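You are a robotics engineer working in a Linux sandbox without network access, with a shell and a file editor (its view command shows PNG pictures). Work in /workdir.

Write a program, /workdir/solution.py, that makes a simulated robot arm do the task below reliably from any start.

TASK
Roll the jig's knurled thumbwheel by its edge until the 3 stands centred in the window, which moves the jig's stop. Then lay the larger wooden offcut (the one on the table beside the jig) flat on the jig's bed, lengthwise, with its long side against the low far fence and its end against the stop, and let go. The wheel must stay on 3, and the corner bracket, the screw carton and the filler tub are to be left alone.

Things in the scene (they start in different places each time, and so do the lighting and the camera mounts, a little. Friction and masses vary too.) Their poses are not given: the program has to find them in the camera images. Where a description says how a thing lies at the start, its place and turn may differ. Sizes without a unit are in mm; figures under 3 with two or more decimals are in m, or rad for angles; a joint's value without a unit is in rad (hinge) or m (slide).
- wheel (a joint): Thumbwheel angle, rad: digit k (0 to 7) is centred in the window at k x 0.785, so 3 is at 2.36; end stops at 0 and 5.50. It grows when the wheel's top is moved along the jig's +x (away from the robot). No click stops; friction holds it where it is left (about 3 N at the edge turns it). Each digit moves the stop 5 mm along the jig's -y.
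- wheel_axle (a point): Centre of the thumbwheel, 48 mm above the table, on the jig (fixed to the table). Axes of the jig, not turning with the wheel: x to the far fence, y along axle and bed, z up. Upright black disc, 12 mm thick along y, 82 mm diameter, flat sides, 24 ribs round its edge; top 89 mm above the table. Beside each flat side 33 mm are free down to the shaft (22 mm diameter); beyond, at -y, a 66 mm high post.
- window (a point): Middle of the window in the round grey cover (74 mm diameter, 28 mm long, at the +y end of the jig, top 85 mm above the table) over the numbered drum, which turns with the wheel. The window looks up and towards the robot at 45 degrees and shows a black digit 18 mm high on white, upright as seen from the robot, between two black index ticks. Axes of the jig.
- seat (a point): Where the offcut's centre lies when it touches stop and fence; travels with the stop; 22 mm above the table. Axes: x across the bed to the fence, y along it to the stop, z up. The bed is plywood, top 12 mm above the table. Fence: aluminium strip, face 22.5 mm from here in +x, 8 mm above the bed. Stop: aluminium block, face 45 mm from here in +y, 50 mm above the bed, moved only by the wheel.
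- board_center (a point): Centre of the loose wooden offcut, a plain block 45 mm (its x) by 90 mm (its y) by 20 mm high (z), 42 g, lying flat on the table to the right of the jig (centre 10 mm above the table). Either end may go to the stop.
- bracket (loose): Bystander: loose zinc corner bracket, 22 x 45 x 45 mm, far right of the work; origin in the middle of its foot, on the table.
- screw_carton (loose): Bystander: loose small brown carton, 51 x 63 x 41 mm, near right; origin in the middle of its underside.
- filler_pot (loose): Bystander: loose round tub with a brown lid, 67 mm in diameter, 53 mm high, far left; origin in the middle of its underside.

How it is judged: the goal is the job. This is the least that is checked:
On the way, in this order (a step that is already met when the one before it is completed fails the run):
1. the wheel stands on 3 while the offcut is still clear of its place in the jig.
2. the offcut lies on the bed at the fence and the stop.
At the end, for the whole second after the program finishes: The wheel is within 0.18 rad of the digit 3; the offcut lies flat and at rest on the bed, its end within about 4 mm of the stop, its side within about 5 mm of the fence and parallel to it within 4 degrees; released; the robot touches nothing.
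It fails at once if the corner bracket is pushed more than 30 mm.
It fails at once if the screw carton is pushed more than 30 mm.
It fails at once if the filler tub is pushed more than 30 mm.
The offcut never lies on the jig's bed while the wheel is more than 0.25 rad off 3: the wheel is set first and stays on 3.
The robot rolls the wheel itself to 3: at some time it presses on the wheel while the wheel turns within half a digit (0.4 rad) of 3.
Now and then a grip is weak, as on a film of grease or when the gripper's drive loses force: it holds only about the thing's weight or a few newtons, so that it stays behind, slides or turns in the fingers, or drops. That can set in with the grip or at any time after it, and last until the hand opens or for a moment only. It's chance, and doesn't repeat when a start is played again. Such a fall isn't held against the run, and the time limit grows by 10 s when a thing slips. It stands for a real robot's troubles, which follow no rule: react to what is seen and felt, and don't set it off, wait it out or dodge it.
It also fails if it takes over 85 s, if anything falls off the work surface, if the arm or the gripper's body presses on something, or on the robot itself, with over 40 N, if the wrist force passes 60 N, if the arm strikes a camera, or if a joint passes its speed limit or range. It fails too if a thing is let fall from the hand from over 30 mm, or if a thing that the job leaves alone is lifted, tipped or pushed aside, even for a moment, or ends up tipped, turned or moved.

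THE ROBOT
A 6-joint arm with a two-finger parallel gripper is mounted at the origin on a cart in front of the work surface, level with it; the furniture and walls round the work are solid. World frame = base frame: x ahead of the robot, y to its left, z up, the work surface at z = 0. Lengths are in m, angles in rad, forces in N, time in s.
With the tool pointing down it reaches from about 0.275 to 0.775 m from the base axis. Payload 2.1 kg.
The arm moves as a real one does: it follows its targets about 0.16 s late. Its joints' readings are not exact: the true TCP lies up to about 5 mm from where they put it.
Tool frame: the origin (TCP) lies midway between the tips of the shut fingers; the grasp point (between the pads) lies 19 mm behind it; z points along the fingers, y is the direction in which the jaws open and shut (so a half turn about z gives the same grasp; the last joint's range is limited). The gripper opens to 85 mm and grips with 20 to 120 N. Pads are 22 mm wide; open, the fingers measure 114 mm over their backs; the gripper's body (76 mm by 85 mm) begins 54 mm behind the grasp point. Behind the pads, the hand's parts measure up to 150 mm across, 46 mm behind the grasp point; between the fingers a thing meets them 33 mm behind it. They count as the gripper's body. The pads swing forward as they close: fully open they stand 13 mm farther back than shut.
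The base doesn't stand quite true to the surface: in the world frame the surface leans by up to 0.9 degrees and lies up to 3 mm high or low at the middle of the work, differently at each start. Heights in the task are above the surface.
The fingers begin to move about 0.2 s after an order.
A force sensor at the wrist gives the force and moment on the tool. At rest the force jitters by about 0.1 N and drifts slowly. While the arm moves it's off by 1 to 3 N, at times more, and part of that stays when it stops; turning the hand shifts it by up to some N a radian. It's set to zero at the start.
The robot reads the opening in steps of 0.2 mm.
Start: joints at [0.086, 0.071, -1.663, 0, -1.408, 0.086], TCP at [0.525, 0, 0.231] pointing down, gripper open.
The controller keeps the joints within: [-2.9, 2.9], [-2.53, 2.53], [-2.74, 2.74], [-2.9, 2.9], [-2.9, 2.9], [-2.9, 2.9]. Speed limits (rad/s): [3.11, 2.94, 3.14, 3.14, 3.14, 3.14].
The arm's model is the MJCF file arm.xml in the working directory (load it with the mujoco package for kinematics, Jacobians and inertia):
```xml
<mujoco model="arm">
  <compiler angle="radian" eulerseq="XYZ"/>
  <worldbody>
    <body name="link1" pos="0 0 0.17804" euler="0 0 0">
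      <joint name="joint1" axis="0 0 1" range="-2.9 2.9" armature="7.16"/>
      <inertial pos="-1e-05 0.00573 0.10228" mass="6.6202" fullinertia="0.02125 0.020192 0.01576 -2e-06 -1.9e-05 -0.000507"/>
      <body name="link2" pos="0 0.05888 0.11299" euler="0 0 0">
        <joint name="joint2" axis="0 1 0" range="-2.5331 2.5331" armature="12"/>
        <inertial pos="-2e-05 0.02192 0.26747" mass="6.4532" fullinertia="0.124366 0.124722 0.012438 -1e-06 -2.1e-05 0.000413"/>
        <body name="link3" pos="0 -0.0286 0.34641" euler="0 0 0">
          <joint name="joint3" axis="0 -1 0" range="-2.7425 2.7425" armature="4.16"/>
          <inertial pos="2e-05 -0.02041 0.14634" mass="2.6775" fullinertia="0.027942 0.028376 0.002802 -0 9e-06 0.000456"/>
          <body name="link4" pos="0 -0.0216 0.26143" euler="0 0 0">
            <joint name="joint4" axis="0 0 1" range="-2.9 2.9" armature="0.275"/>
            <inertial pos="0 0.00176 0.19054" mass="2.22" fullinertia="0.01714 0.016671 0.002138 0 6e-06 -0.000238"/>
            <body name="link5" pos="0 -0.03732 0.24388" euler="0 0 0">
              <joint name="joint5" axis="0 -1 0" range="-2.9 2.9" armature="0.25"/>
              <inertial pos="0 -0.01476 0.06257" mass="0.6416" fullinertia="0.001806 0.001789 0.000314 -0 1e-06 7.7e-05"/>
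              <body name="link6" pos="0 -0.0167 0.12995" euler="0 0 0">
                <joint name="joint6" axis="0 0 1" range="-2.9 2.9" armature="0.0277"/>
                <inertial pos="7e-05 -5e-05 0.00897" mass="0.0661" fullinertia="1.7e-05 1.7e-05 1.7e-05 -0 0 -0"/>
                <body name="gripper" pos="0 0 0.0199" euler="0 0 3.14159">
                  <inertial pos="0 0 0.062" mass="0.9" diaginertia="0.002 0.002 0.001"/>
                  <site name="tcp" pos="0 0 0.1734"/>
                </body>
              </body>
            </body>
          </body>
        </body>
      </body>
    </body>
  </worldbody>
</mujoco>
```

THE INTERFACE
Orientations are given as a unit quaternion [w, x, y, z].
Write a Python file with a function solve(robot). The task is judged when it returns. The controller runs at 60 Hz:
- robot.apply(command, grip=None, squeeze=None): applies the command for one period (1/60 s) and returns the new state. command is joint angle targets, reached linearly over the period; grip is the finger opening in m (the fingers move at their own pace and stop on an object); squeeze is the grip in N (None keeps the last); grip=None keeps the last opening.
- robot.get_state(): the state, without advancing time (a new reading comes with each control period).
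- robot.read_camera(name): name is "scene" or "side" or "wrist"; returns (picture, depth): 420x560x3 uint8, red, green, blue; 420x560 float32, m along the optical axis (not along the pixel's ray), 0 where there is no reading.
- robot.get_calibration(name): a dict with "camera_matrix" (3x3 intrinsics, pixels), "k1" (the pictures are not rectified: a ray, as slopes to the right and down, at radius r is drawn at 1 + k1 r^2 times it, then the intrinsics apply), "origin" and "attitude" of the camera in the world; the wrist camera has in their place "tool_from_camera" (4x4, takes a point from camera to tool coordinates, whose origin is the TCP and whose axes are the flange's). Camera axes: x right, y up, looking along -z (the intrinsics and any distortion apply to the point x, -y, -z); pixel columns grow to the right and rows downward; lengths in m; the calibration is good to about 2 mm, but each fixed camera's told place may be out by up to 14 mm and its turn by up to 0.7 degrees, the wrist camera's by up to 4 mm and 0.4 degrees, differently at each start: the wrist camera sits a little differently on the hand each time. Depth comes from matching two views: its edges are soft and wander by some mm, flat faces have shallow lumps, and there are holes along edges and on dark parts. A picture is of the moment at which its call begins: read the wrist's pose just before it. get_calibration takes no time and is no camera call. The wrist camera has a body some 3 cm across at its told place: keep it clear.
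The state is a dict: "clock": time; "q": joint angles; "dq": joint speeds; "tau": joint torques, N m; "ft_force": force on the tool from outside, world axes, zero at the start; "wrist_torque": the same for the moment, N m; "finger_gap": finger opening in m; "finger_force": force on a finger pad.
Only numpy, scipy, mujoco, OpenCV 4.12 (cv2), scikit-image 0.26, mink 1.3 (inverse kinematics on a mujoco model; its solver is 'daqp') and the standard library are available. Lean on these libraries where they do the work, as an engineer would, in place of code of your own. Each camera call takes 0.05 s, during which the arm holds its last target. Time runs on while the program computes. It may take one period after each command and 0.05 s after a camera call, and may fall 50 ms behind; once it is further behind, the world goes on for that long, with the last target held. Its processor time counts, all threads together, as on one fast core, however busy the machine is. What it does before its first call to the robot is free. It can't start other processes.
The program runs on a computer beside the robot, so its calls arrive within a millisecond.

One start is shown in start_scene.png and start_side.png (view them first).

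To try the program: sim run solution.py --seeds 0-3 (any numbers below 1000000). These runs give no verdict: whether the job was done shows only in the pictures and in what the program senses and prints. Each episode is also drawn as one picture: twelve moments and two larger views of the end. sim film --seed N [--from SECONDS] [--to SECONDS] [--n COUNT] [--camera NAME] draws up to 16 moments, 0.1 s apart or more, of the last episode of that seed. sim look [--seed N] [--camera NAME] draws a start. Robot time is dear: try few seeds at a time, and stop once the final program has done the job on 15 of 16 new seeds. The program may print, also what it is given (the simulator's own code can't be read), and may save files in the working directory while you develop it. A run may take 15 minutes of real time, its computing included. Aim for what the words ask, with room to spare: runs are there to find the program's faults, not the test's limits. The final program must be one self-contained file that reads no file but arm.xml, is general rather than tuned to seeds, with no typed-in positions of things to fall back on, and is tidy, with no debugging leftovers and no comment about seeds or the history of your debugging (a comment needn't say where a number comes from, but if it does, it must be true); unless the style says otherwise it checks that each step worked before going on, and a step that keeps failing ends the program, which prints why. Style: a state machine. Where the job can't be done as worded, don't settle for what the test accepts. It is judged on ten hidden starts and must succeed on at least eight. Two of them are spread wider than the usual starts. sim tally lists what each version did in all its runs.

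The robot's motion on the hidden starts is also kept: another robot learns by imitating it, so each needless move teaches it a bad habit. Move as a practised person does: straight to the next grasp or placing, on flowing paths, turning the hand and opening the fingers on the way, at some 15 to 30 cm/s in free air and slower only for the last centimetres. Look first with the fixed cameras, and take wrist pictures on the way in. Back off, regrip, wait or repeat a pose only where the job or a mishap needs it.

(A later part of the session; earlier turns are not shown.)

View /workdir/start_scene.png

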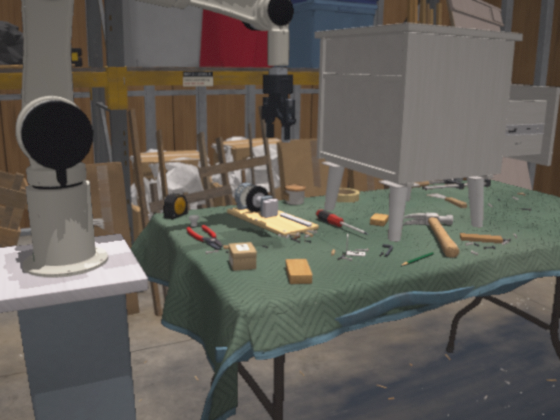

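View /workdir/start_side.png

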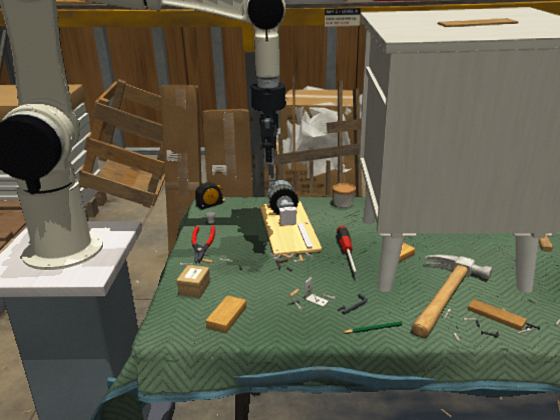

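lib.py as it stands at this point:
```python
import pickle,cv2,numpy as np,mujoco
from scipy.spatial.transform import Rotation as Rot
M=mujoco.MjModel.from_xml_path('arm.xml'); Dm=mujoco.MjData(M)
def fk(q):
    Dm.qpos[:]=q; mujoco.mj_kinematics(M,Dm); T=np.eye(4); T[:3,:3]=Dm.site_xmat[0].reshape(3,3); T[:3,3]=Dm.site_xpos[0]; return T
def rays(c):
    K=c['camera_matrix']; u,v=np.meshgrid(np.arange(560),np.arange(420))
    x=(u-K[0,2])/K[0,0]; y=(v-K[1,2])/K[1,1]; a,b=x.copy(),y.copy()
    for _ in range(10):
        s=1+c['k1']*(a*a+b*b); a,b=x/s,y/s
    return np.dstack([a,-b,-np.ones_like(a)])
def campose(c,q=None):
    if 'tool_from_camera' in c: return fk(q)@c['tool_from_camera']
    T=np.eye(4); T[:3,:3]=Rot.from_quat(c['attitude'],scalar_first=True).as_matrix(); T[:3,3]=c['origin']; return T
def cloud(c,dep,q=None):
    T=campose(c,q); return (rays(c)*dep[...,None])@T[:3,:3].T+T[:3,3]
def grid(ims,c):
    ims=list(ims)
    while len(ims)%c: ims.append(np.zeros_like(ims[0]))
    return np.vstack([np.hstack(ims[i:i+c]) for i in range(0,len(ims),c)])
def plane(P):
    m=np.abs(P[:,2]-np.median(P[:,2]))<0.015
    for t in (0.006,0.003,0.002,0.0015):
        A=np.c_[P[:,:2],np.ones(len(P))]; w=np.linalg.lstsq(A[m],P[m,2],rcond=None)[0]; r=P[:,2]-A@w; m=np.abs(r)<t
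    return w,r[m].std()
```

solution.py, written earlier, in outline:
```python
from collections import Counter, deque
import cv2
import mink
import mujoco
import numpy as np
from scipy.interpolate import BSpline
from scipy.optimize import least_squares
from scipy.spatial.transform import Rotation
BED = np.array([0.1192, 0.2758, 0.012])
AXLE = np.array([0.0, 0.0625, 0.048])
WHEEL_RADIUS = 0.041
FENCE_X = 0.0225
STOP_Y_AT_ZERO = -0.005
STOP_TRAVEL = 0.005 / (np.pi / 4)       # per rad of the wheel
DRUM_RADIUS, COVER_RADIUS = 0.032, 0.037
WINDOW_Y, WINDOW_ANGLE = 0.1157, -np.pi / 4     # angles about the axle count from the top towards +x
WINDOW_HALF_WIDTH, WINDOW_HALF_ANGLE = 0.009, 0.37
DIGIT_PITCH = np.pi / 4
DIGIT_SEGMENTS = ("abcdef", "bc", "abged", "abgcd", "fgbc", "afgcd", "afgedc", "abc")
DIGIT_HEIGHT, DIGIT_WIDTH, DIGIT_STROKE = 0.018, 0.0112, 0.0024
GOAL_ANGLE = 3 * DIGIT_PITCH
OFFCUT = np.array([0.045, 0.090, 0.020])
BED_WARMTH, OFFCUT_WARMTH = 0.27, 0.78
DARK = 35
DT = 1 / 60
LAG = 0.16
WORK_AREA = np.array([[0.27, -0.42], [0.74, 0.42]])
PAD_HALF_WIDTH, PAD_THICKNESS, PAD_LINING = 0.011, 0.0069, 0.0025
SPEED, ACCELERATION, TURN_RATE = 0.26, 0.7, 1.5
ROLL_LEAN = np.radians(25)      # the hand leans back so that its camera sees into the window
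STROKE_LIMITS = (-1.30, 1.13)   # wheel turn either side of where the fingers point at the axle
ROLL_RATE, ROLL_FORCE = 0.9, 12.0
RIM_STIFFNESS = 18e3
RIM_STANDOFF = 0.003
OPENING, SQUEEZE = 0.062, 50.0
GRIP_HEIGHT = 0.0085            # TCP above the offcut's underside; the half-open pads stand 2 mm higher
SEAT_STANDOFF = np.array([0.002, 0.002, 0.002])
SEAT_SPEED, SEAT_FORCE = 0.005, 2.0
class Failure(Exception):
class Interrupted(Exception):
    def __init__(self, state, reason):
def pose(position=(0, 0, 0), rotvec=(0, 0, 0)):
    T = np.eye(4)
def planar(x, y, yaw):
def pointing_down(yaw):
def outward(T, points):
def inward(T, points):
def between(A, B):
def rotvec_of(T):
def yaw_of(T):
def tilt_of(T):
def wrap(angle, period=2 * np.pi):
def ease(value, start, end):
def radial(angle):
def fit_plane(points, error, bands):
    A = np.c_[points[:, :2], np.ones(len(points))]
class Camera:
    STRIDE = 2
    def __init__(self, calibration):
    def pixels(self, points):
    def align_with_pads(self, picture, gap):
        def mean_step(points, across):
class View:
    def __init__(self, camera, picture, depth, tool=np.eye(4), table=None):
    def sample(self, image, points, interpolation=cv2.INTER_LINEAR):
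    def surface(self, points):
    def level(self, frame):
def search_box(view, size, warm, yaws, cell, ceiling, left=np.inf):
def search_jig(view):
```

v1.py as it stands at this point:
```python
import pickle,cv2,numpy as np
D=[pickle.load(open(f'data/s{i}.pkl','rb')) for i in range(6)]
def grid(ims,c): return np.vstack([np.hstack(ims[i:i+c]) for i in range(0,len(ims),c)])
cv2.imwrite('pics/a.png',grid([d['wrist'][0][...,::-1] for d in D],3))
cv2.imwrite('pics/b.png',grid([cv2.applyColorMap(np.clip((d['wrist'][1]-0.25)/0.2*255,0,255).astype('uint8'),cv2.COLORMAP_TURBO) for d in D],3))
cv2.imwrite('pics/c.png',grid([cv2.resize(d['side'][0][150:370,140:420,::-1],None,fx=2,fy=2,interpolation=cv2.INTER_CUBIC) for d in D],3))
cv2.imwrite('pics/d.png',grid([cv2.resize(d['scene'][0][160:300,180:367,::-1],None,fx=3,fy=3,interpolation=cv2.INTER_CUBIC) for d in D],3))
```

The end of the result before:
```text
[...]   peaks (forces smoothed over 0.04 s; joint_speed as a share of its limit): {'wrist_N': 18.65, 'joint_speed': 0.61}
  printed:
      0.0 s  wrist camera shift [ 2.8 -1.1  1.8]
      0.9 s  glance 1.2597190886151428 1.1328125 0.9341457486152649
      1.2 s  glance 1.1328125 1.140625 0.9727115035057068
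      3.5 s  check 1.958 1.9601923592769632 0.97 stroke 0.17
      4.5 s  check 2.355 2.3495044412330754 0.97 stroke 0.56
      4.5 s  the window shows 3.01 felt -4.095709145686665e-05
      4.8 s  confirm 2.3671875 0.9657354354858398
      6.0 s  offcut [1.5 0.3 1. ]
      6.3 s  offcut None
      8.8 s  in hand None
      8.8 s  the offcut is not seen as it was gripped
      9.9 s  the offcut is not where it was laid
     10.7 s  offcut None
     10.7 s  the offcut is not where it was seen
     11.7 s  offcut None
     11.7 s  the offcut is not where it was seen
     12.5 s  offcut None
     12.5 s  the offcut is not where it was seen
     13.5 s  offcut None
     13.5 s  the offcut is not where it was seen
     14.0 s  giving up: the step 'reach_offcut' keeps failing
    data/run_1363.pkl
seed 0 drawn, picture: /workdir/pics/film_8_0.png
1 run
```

```bash
cd /workdir; cat > show.py <<'E'
import sys,lib,pickle,cv2,numpy as np
d=pickle.load(open(f'data/run_{sys.argv[1]}.pkl','rb'))
S=[s for s in d['shots'] if s[0]=='wrist']
if len(sys.argv)>2: S=[S[int(i)] for i in sys.argv[2].split(',')]
ims=[]
for n,st,(im,dep) in S[:12]:
    im=im[...,::-1].copy(); cv2.putText(im,'%.2f'%st['clock'],(5,20),0,.7,(0,255,255),2); ims.append(im)
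cv2.imwrite('pics/a.png',lib.grid(ims,3))
E
python show.py 1363
```

View /workdir/pics/a.png

View /workdir/pics/film_8_0.png

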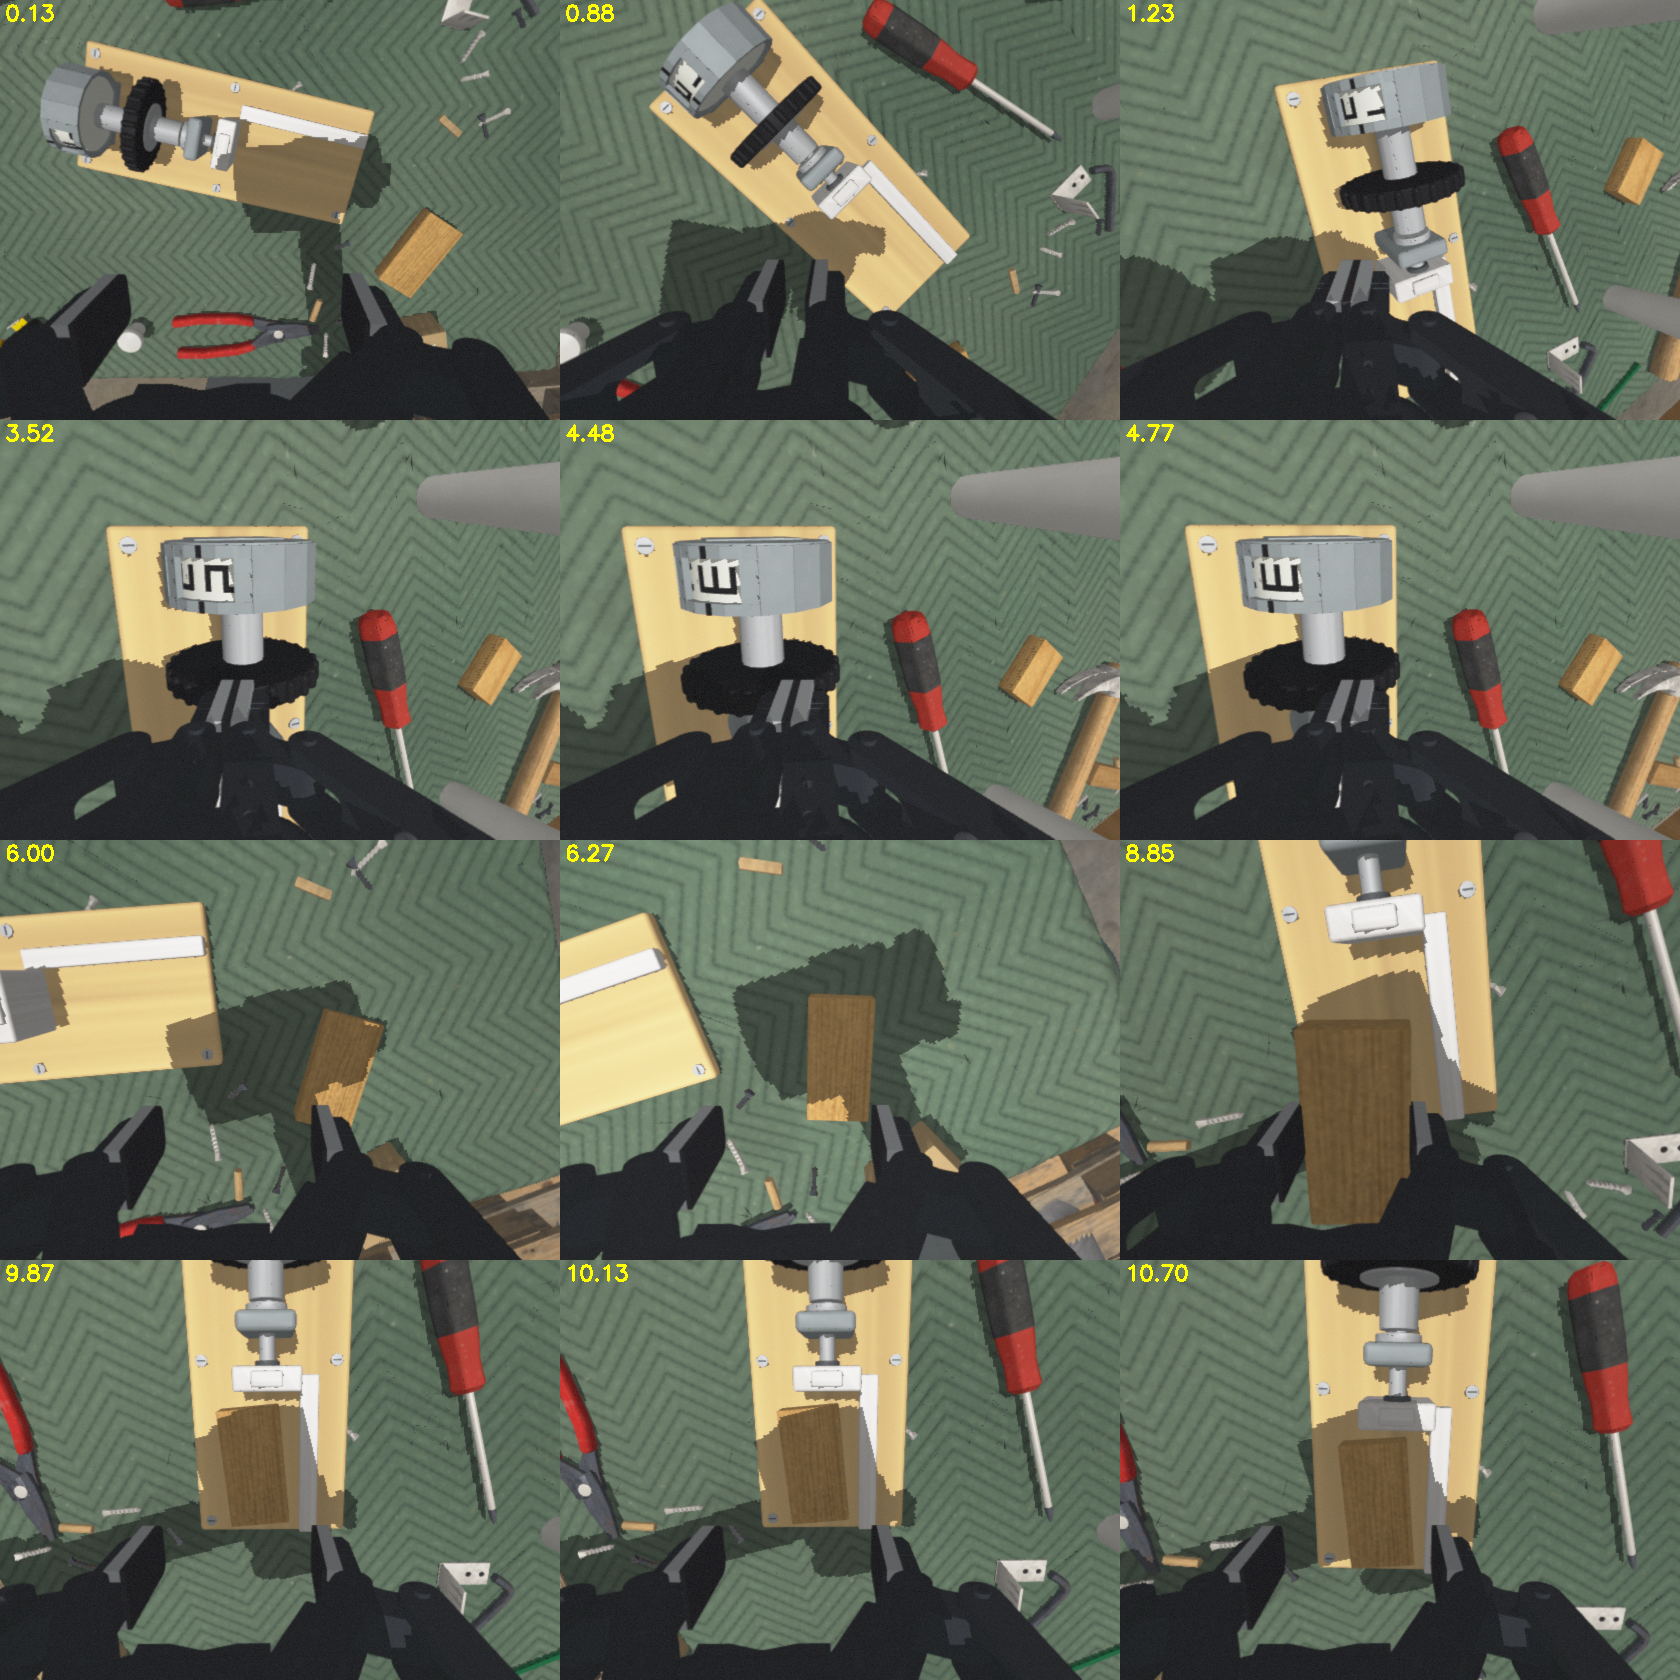

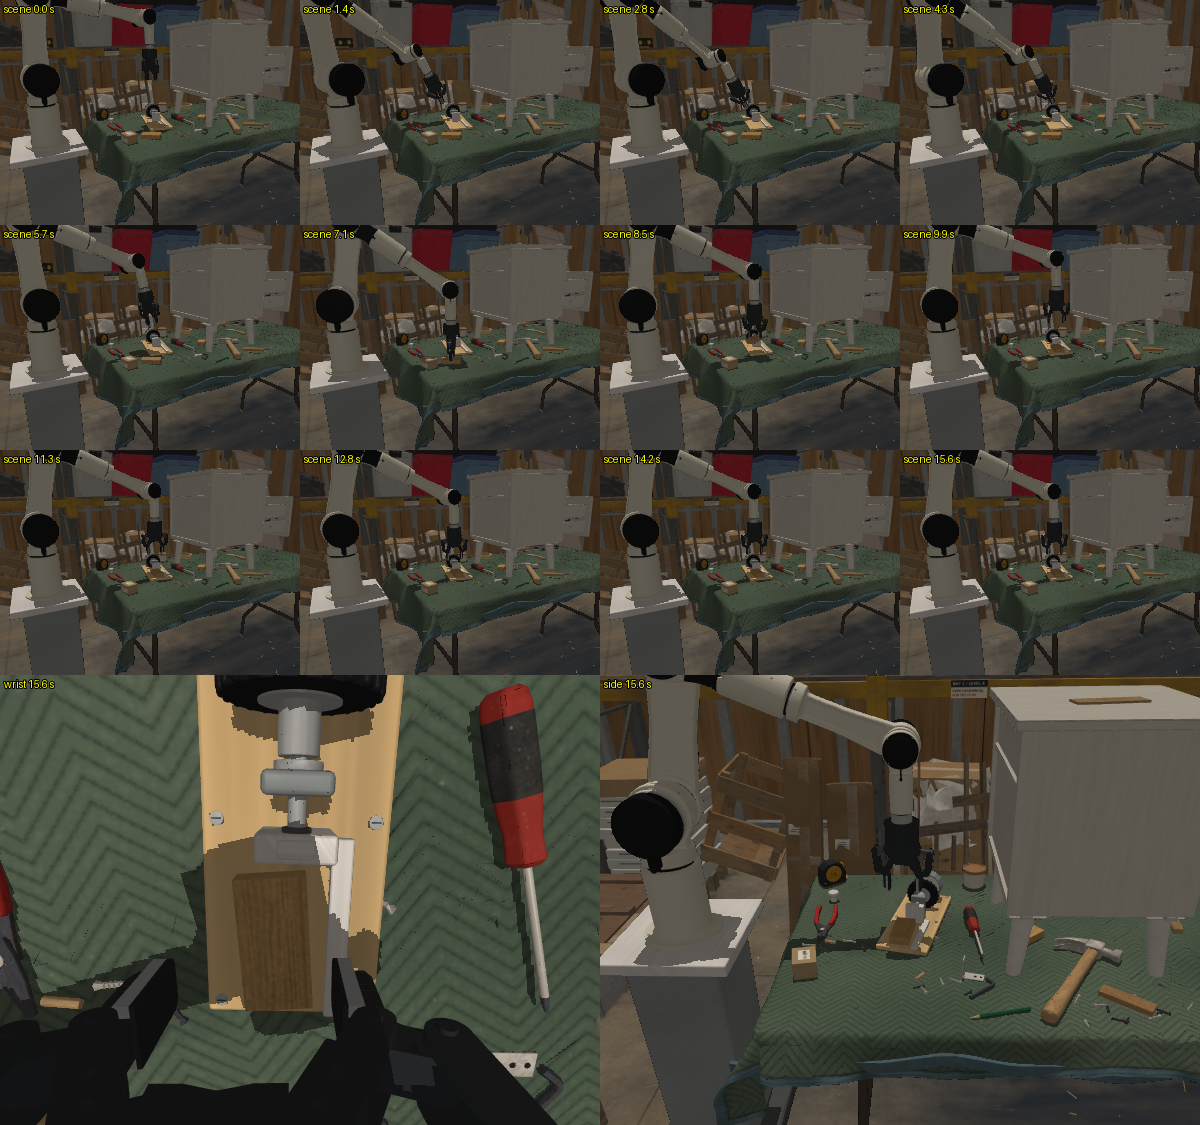

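```bash
cd /workdir; cat > rp.py <<'E'
from solution import *
import lib,pickle,sys,time
np.set_printoptions(precision=2,suppress=True,linewidth=200)
def load(n):
    d=pickle.load(open(f'data/run_{n}.pkl','rb')); S=[s for s in d['shots'] if s[0]=='wrist']
    cam=Camera(d['cal']['wrist']); cam.align_with_pads(S[0][2][0],S[0][1]['finger_gap'])
    V=[];t=None
    for _,st,(im,dep) in S:
        v=View(cam,im,dep,lib.fk(st['q']),t); t=v.table; v.im=im; v.st=st; v.tool=lib.fk(st['q']); V.append(v)
    return d,V
def pp(T): return None if T is None else np.r_[T[:3,3]*1000,np.degrees(yaw_of(T))].round(1)
E
cat > v10.py <<'E'
from rp import *
d,V=load(1363)
cv2.imwrite('pics/a.png',lib.grid([cv2.applyColorMap(np.clip((v.warmth+.2)/1.4*255,0,255).astype('uint8'),cv2.COLORMAP_TURBO) for v in V[7:10]]+[cv2.applyColorMap(np.clip((v.depth-.1)/.2*255,0,255).astype('uint8'),cv2.COLORMAP_TURBO) for v in V[7:10]],3))
J=track_jig(V[2],track_jig(V[0],search_jig(V[0])))
for v in V: print(v.st['clock'],pp(track_jig(v,J)),np.degrees(rotvec_of(v.table)))
c=outward(J,AXLE); last=None
for i,(q,g,s) in enumerate(d['log']):
    if i%4==0 and s['clock']<8.9:
        T=lib.fk(s['q']); p=T[:3,3]; L=inward(J,p)-AXLE; v=0 if last is None else np.linalg.norm(p-last[0])/(s['clock']-last[1]); last=(p,s['clock'])
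        print('%.2f'%s['clock'],L*1000,'v %.3f'%v,s['ft_force']@J[:3,:3],'%.1f'%np.linalg.norm(s['ft_force']),'%.4f %.1f'%(s['finger_gap'],s['finger_force']))
E
python v10.py
```

View /workdir/pics/a.png

```text
0.1333 [569.9  38.2   4.6 -13.2] [ 0.82 -0.17  0.  ]
0.8833 [569.2  39.8   4.4 -13.2] [0.72 0.12 0.  ]
1.2333 [568.1  40.9   4.7 -13.4] [0.44 0.37 0.  ]
3.5167 [568.1  40.7   4.7 -13.4] [0.36 0.42 0.  ]
4.4833 [568.3  40.4   4.8 -13.3] [0.38 0.45 0.  ]
4.7667 [568.4  40.4   4.5 -13.2] [0.38 0.46 0.  ]
6.0 [568.9  36.5   5.3 -13.2] [ 0.78 -0.22  0.  ]
6.2667 [568.5  36.7   5.4 -13.3] [ 0.74 -0.36  0.  ]
8.85 [568.2  39.5   3.9 -13.5] [0.5  0.21 0.  ]
9.8667 [567.6  39.3   4.2 -13.2] [0.53 0.2  0.  ]
10.1333 [567.6  39.3   4.2 -13.2] [0.51 0.2  0.  ]
10.7 [567.8  39.5   4.1 -13.1] [0.51 0.22 0.  ]
11.2333 [567.8  39.5   4.  -13.1] [0.51 0.23 0.  ]
11.6833 [567.8  39.5   4.1 -13.1] [0.51 0.24 0.  ]
12.15 [567.8  39.5   4.1 -13.1] [0.51 0.23 0.  ]
12.5333 [567.8  39.4   3.9 -13.1] [0.52 0.23 0.  ]
13.0167 [567.8  39.6   4.1 -13.1] [0.51 0.24 0.  ]
13.4833 [567.8  39.6   4.2 -13.1] [0.51 0.23 0.  ]
13.9667 [567.8  39.5   4.  -13.1] [0.51 0.23 0.  ]
0.20 [ -34.4  -110.93  178.61] v 0.000 [-0.1  -0.04 -0.13] 0.2 0.0854 0.0
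0.27 [ -34.4  -110.93  178.61] v 0.000 [-0.   -0.05 -0.04] 0.1 0.0854 0.0
0.33 [ -34.22 -110.52  178.56] v 0.007 [-0.12 -0.32  0.42] 0.5 0.0854 0.0
0.40 [ -34.11 -108.58  177.03] v 0.037 [-0.04 -0.46  0.75] 0.9 0.0840 0.0
0.47 [ -34.83 -105.19  172.66] v 0.084 [ 0.17 -0.6   0.69] 0.9 0.0755 0.0
0.53 [-36.16 -99.88 165.4 ] v 0.137 [ 0.04 -0.15 -0.67] 0.7 0.0662 0.0
0.60 [-38.   -92.85 156.65] v 0.171 [-0.35 -0.61  0.12] 0.7 0.0567 0.0
0.67 [-40.03 -84.81 147.49] v 0.185 [-0.12  0.2   0.44] 0.5 0.0465 0.0
0.73 [-42.08 -76.35 138.27] v 0.190 [-0.69 -0.76 -0.01] 1.0 0.0362 0.0
0.80 [-44.12 -67.8  129.  ] v 0.192 [-0.67  0.08 -0.48] 0.8 0.0255 0.0
0.87 [-46.08 -59.27 119.73] v 0.191 [-0.47 -0.5  -0.51] 0.9 0.0148 0.0
0.98 [-50.42 -45.37 104.14] v 0.183 [-1.71 -0.34 -1.68] 2.4 0.0002 0.0
1.05 [-51.36 -39.23  98.15] v 0.129 [-0.58 -0.29  0.51] 0.8 0.0000 0.0
1.12 [-51.53 -32.41  90.77] v 0.151 [-0.79 -0.07  0.44] 0.9 0.0000 0.0
1.18 [-53.57 -25.15  80.97] v 0.186 [-0.32 -0.73 -0.07] 0.8 0.0000 0.0
1.30 [-57.18 -12.05  62.86] v 0.194 [-1.56 -0.36 -0.87] 1.8 0.0000 0.0
1.37 [-58.66  -6.78  54.4 ] v 0.151 [-1.79  0.44 -1.12] 2.2 0.0000 0.0
1.43 [-57.16  -2.7   47.87] v 0.118 [-0.92 -0.69 -0.3 ] 1.2 0.0000 0.0
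1.50 [-54.25  -0.52  40.36] v 0.125 [-0.81  0.21 -0.3 ] 0.9 0.0000 0.0
1.57 [-50.97   0.25  32.83] v 0.124 [-1.08 -0.35 -0.69] 1.3 0.0000 0.0
1.63 [-47.41   0.19  27.3 ] v 0.099 [-0.43 -0.44 -0.39] 0.7 0.0000 0.0
1.70 [-44.53  -0.2   24.21] v 0.064 [-0.46 -0.56 -0.79] 1.1 0.0000 0.0
1.77 [-42.85  -0.39  23.28] v 0.029 [-0.59 -0.3  -0.84] 1.1 0.0000 0.0
1.83 [-41.89  -0.2   23.65] v 0.016 [-0.61 -0.53 -0.48] 0.9 0.0000 0.0
1.90 [-41.18   0.14  24.17] v 0.014 [-0.55 -0.41 -0.35] 0.8 0.0000 0.0
1.97 [-40.65   0.32  24.24] v 0.009 [-0.51 -0.46 -0.34] 0.8 0.0000 0.0
2.03 [-40.24   0.32  23.9 ] v 0.008 [-0.56 -0.26 -0.38] 0.7 0.0000 0.0
2.10 [-39.92   0.23  23.33] v 0.010 [-0.75 -0.5  -0.4 ] 1.0 0.0000 0.0
2.17 [-39.58   0.13  22.81] v 0.009 [-0.81 -0.45 -0.59] 1.1 0.0000 0.0
2.23 [-39.24   0.07  22.37] v 0.008 [-0.86 -0.35 -0.45] 1.0 0.0000 0.0
2.30 [-38.86   0.04  22.02] v 0.008 [-0.92 -0.31 -0.33] 1.0 0.0000 0.0
2.37 [-38.5    0.01  21.69] v 0.007 [-2.45 -0.35  0.79] 2.6 -0.0000 0.9
2.43 [-38.25   0.    21.44] v 0.005 [-7.68 -0.15  5.72] 9.6 -0.0000 4.3
2.50 [-38.13   0.04  21.35] v 0.002 [-10.7   -0.77   8.51] 13.7 -0.0000 6.1
2.57 [-38.12   0.04  21.34] v 0.000 [-10.98  -1.09   8.45] 13.9 -0.0000 6.2
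2.63 [-38.03   0.05  21.43] v 0.002 [-11.89  -1.29   6.67] 13.7 -0.0000 5.5
2.70 [-37.9   -0.02  21.62] v 0.004 [-12.13  -0.01   4.14] 12.8 -0.0000 4.5
2.77 [-37.43  -0.03  22.21] v 0.011 [-12.49   0.23   4.65] 13.3 -0.0000 4.9
2.83 [-36.43  -0.01  23.4 ] v 0.023 [-13.66  -0.34   6.36] 15.1 -0.0000 5.8
2.90 [-34.98  -0.    24.98] v 0.032 [-14.61  -1.16   8.42] 16.9 -0.0000 6.9
2.97 [-33.21   0.03  26.75] v 0.037 [-15.32  -1.53  10.58] 18.7 -0.0000 7.9
3.03 [-31.25   0.04  28.55] v 0.040 [-14.78  -2.61  11.86] 19.1 -0.0000 8.4
3.10 [-29.15   0.04  30.27] v 0.041 [-13.68  -2.68  12.19] 18.5 -0.0000 8.4
3.17 [-26.94   0.05  31.87] v 0.041 [-12.56  -3.57  11.75] 17.6 -0.0000 8.1
3.23 [-24.7    0.03  33.28] v 0.040 [-10.84  -3.9   11.64] 16.4 -0.0000 7.7
3.30 [-22.4    0.01  34.53] v 0.039 [-9.45 -3.92 10.81] 14.9 -0.0000 7.0
3.37 [-20.13   0.01  35.65] v 0.038 [-7.81 -4.01  9.06] 12.6 -0.0000 5.7
3.43 [-17.94  -0.04  36.56] v 0.036 [-6.7  -3.09  7.2 ] 10.3 -0.0000 4.6
3.50 [-15.85  -0.03  37.49] v 0.034 [-9.34 -1.72  9.17] 13.2 -0.0000 6.2
3.62 [-12.08   0.03  39.38] v 0.036 [-9.01 -3.48 10.48] 14.2 0.0000 6.8
3.68 [-10.47   0.01  40.13] v 0.027 [-8.13 -3.05  9.86] 13.1 0.0000 6.2
3.75 [-8.77  0.01 40.88] v 0.028 [-6.89 -2.98  7.52] 10.6 0.0000 4.9
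3.82 [-6.71  0.   41.61] v 0.033 [-5.62 -2.92  6.74] 9.2 0.0000 4.3
3.88 [-4.51 -0.03 42.22] v 0.034 [-5.21 -2.93  6.45] 8.8 0.0000 4.1
3.95 [-2.4  -0.03 42.72] v 0.032 [-5.   -2.63  6.14] 8.3 0.0000 3.9
4.02 [-0.51 -0.04 43.04] v 0.029 [-4.79 -2.41  6.2 ] 8.2 0.0000 3.7
4.08 [ 1.13 -0.04 43.25] v 0.025 [-4.14 -2.79  5.98] 7.8 0.0000 3.6
4.15 [ 2.5  -0.05 43.38] v 0.021 [-3.94 -2.58  5.88] 7.5 -0.0000 3.5
4.22 [ 3.6  -0.07 43.45] v 0.017 [-3.55 -2.4   6.07] 7.4 -0.0000 3.5
4.28 [ 4.4  -0.08 43.47] v 0.012 [-3.52 -2.22  5.97] 7.3 -0.0000 3.5
4.35 [ 4.93 -0.1  43.47] v 0.008 [-3.46 -2.22  6.11] 7.4 -0.0000 3.6
4.42 [ 5.18 -0.1  43.46] v 0.004 [-3.56 -1.97  6.31] 7.5 -0.0000 3.7
4.48 [ 5.28 -0.08 43.48] v 0.002 [-3.53 -2.04  6.39] 7.6 -0.0000 3.7
4.60 [ 5.31 -0.09 43.47] v 0.000 [-3.47 -2.11  6.54] 7.7 -0.0000 3.8
4.67 [ 5.25 -0.08 43.5 ] v 0.001 [-2.41 -2.61  4.75] 5.9 -0.0000 2.9
4.73 [ 4.61 -0.32 44.4 ] v 0.017 [-0.43 -0.54 -0.82] 1.1 -0.0000 0.0
4.85 [ 3.96 -0.88 53.41] v 0.078 [-0.53 -1.05 -0.77] 1.4 -0.0000 0.0
4.92 [ 4.38 -0.46 60.87] v 0.112 [-0.13 -0.26 -0.56] 0.6 -0.0000 0.0
4.98 [ 3.65 -0.8  69.43] v 0.129 [-0.04 -0.29 -0.94] 1.0 -0.0000 0.0
5.05 [ 2.82 -2.66 80.73] v 0.172 [-0.3   0.62 -0.32] 0.8 0.0036 0.0
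5.12 [  0.88 -10.32  90.63] v 0.190 [-1.1   0.62  0.1 ] 1.3 0.0134 0.0
5.18 [ -2.14 -23.45  97.15] v 0.225 [-0.3  -1.1  -0.12] 1.1 0.0233 0.0
5.25 [ -6.1  -39.35 100.22] v 0.250 [-0.32 -1.53  0.65] 1.7 0.0333 0.0
5.32 [-10.31 -55.99 101.33] v 0.258 [-0.28 -0.25 -1.03] 1.1 0.0433 0.0
5.38 [-14.64 -72.79 101.25] v 0.261 [-0.8   0.28 -0.19] 0.9 0.0532 0.0
5.45 [-19.37 -89.8  100.08] v 0.265 [-1.   -0.12  0.11] 1.0 0.0615 0.0
5.52 [ -23.67 -106.56   99.29] v 0.260 [-1.08 -0.8   0.9 ] 1.6 0.0621 0.0
5.58 [ -27.71 -123.26   98.63] v 0.258 [-0.86  0.13  0.63] 1.1 0.0621 0.0
5.65 [ -31.82 -140.02   97.48] v 0.259 [-0.78  0.22  0.61] 1.0 0.0621 0.0
5.72 [ -36.02 -156.86   95.89] v 0.261 [ 0.48 -0.79  0.78] 1.2 0.0621 0.0
5.78 [ -40.21 -173.68   93.99] v 0.262 [ 0.69 -0.76  0.82] 1.3 0.0621 0.0
5.85 [ -44.39 -190.49   91.74] v 0.262 [ 0.44 -0.07 -0.16] 0.5 0.0621 0.0
5.92 [ -48.55 -207.25   89.07] v 0.262 [ 0.83 -0.05  0.81] 1.2 0.0621 0.0
5.98 [ -52.67 -223.91   85.81] v 0.262 [0.95 0.62 0.82] 1.4 0.0621 0.0
6.10 [ -59.5  -251.42   78.48] v 0.251 [ 0.28 -0.66  0.21] 0.7 0.0621 0.0
6.17 [ -62.1  -262.43   74.83] v 0.178 [ 0.17 -0.13  0.99] 1.0 0.0621 0.0
6.23 [ -64.4  -273.55   69.37] v 0.189 [-0.16 -0.37  1.18] 1.2 0.0621 0.0
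6.35 [ -68.16 -290.09   50.3 ] v 0.219 [ 0.14 -1.38  0.12] 1.4 0.0621 0.0
6.42 [ -70.06 -293.34   38.76] v 0.182 [-0.86 -0.48 -0.13] 1.0 0.0621 0.0
6.48 [ -69.71 -294.16   26.84] v 0.179 [-0.07 -0.6   0.55] 0.8 0.0621 0.0
6.55 [ -69.65 -294.2    13.31] v 0.203 [-0.23 -0.83 -0.03] 0.9 0.0621 0.0
6.62 [ -70.04 -294.2    -0.24] v 0.203 [ 0.15  0.17 -0.21] 0.3 0.0621 0.0
6.68 [ -70.4  -294.25  -12.29] v 0.181 [1.18 0.06 0.02] 1.2 0.0621 0.0
6.75 [ -70.61 -294.29  -22.2 ] v 0.149 [ 0.4  -0.16 -0.17] 0.5 0.0621 0.0
6.82 [ -70.74 -294.31  -29.93] v 0.116 [ 0.56 -0.15 -0.48] 0.8 0.0621 0.0
6.88 [ -70.95 -294.32  -35.4 ] v 0.082 [0.59 0.12 0.12] 0.6 0.0621 0.0
6.95 [ -71.15 -294.29  -38.47] v 0.046 [ 0.16 -0.02 -0.06] 0.2 0.0621 0.0
7.02 [ -70.96 -294.27  -39.53] v 0.016 [ 0.23 -0.05 -0.06] 0.2 0.0621 0.0
7.08 [ -70.67 -294.24  -39.71] v 0.005 [ 0.44  0.01 -0.05] 0.4 0.0561 0.0
7.15 [ -70.55 -294.24  -39.77] v 0.002 [0.37 0.43 0.08] 0.6 0.0463 0.0
7.22 [ -70.25 -294.25  -39.46] v 0.007 [-1.73  0.05 14.55] 14.7 0.0436 49.0
7.28 [ -70.25 -294.24  -39.46] v 0.000 [-1.72  0.07 14.2 ] 14.3 0.0436 49.0
7.35 [ -70.25 -294.25  -39.43] v 0.000 [-0.9  -0.23  9.81] 9.9 0.0434 49.3
7.42 [ -70.81 -294.17  -38.74] v 0.013 [ 0.17  0.03 -0.98] 1.0 0.0434 50.8
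7.48 [ -72.25 -293.9   -35.87] v 0.048 [ 0.17  0.15 -1.37] 1.4 0.0434 50.8
7.55 [ -72.52 -293.26  -29.63] v 0.094 [ 0.38  0.11 -1.27] 1.3 0.0434 50.8
7.62 [ -71.24 -292.01  -20.88] v 0.134 [ 0.24 -0.22 -0.96] 1.0 0.0434 50.8
7.68 [ -69.63 -289.93  -11.62] v 0.145 [-0.27 -0.42 -0.25] 0.6 0.0434 50.8
7.75 [ -68.1 -286.9   -2.9] v 0.140 [-0.18 -0.27 -0.14] 0.4 0.0434 50.8
7.82 [ -66.49 -282.92    4.94] v 0.134 [ 0.31  0.18 -0.5 ] 0.6 0.0434 50.8
7.88 [ -64.53 -278.     11.99] v 0.132 [0.14 0.2  0.22] 0.3 0.0434 50.8
7.95 [ -62.18 -272.17   18.25] v 0.133 [-0.21 -0.05  0.09] 0.2 0.0434 50.8
8.02 [ -59.49 -265.55   23.58] v 0.134 [-0.05 -0.76 -0.53] 0.9 0.0434 50.8
8.08 [ -56.41 -258.33   28.25] v 0.137 [-0.03  0.32 -0.01] 0.3 0.0434 50.8
8.15 [ -53.13 -250.63   32.02] v 0.138 [-0.67 -0.9  -0.37] 1.2 0.0434 50.8
8.22 [ -49.84 -242.64   34.68] v 0.135 [-0.72  0.26 -0.04] 0.8 0.0434 50.8
8.28 [ -46.54 -234.5    36.43] v 0.134 [ 0.3   0.1  -0.68] 0.7 0.0434 50.8
8.35 [ -43.22 -226.25   37.49] v 0.134 [-0.77 -1.18  0.21] 1.4 0.0434 50.8
8.42 [ -39.86 -217.94   38.09] v 0.135 [-0.67 -0.41  0.08] 0.8 0.0434 50.8
8.48 [ -36.49 -209.61   38.36] v 0.135 [-0.77 -0.55  0.28] 1.0 0.0434 50.8
8.55 [ -33.07 -201.28   38.43] v 0.135 [-0.17 -0.64 -0.61] 0.9 0.0434 50.8
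8.62 [ -29.64 -192.95   38.29] v 0.135 [-0.17 -1.26 -0.91] 1.6 0.0434 50.8
8.68 [ -26.18 -184.61   37.9 ] v 0.136 [-0.42 -0.89 -0.91] 1.3 0.0434 50.8
8.75 [ -22.74 -176.29   37.18] v 0.135 [ 0.08 -0.04 -0.06] 0.1 0.0434 50.8
8.82 [ -19.46 -168.05   36.05] v 0.134 [-0.67 -0.24 -1.05] 1.3 0.0434 50.8
```

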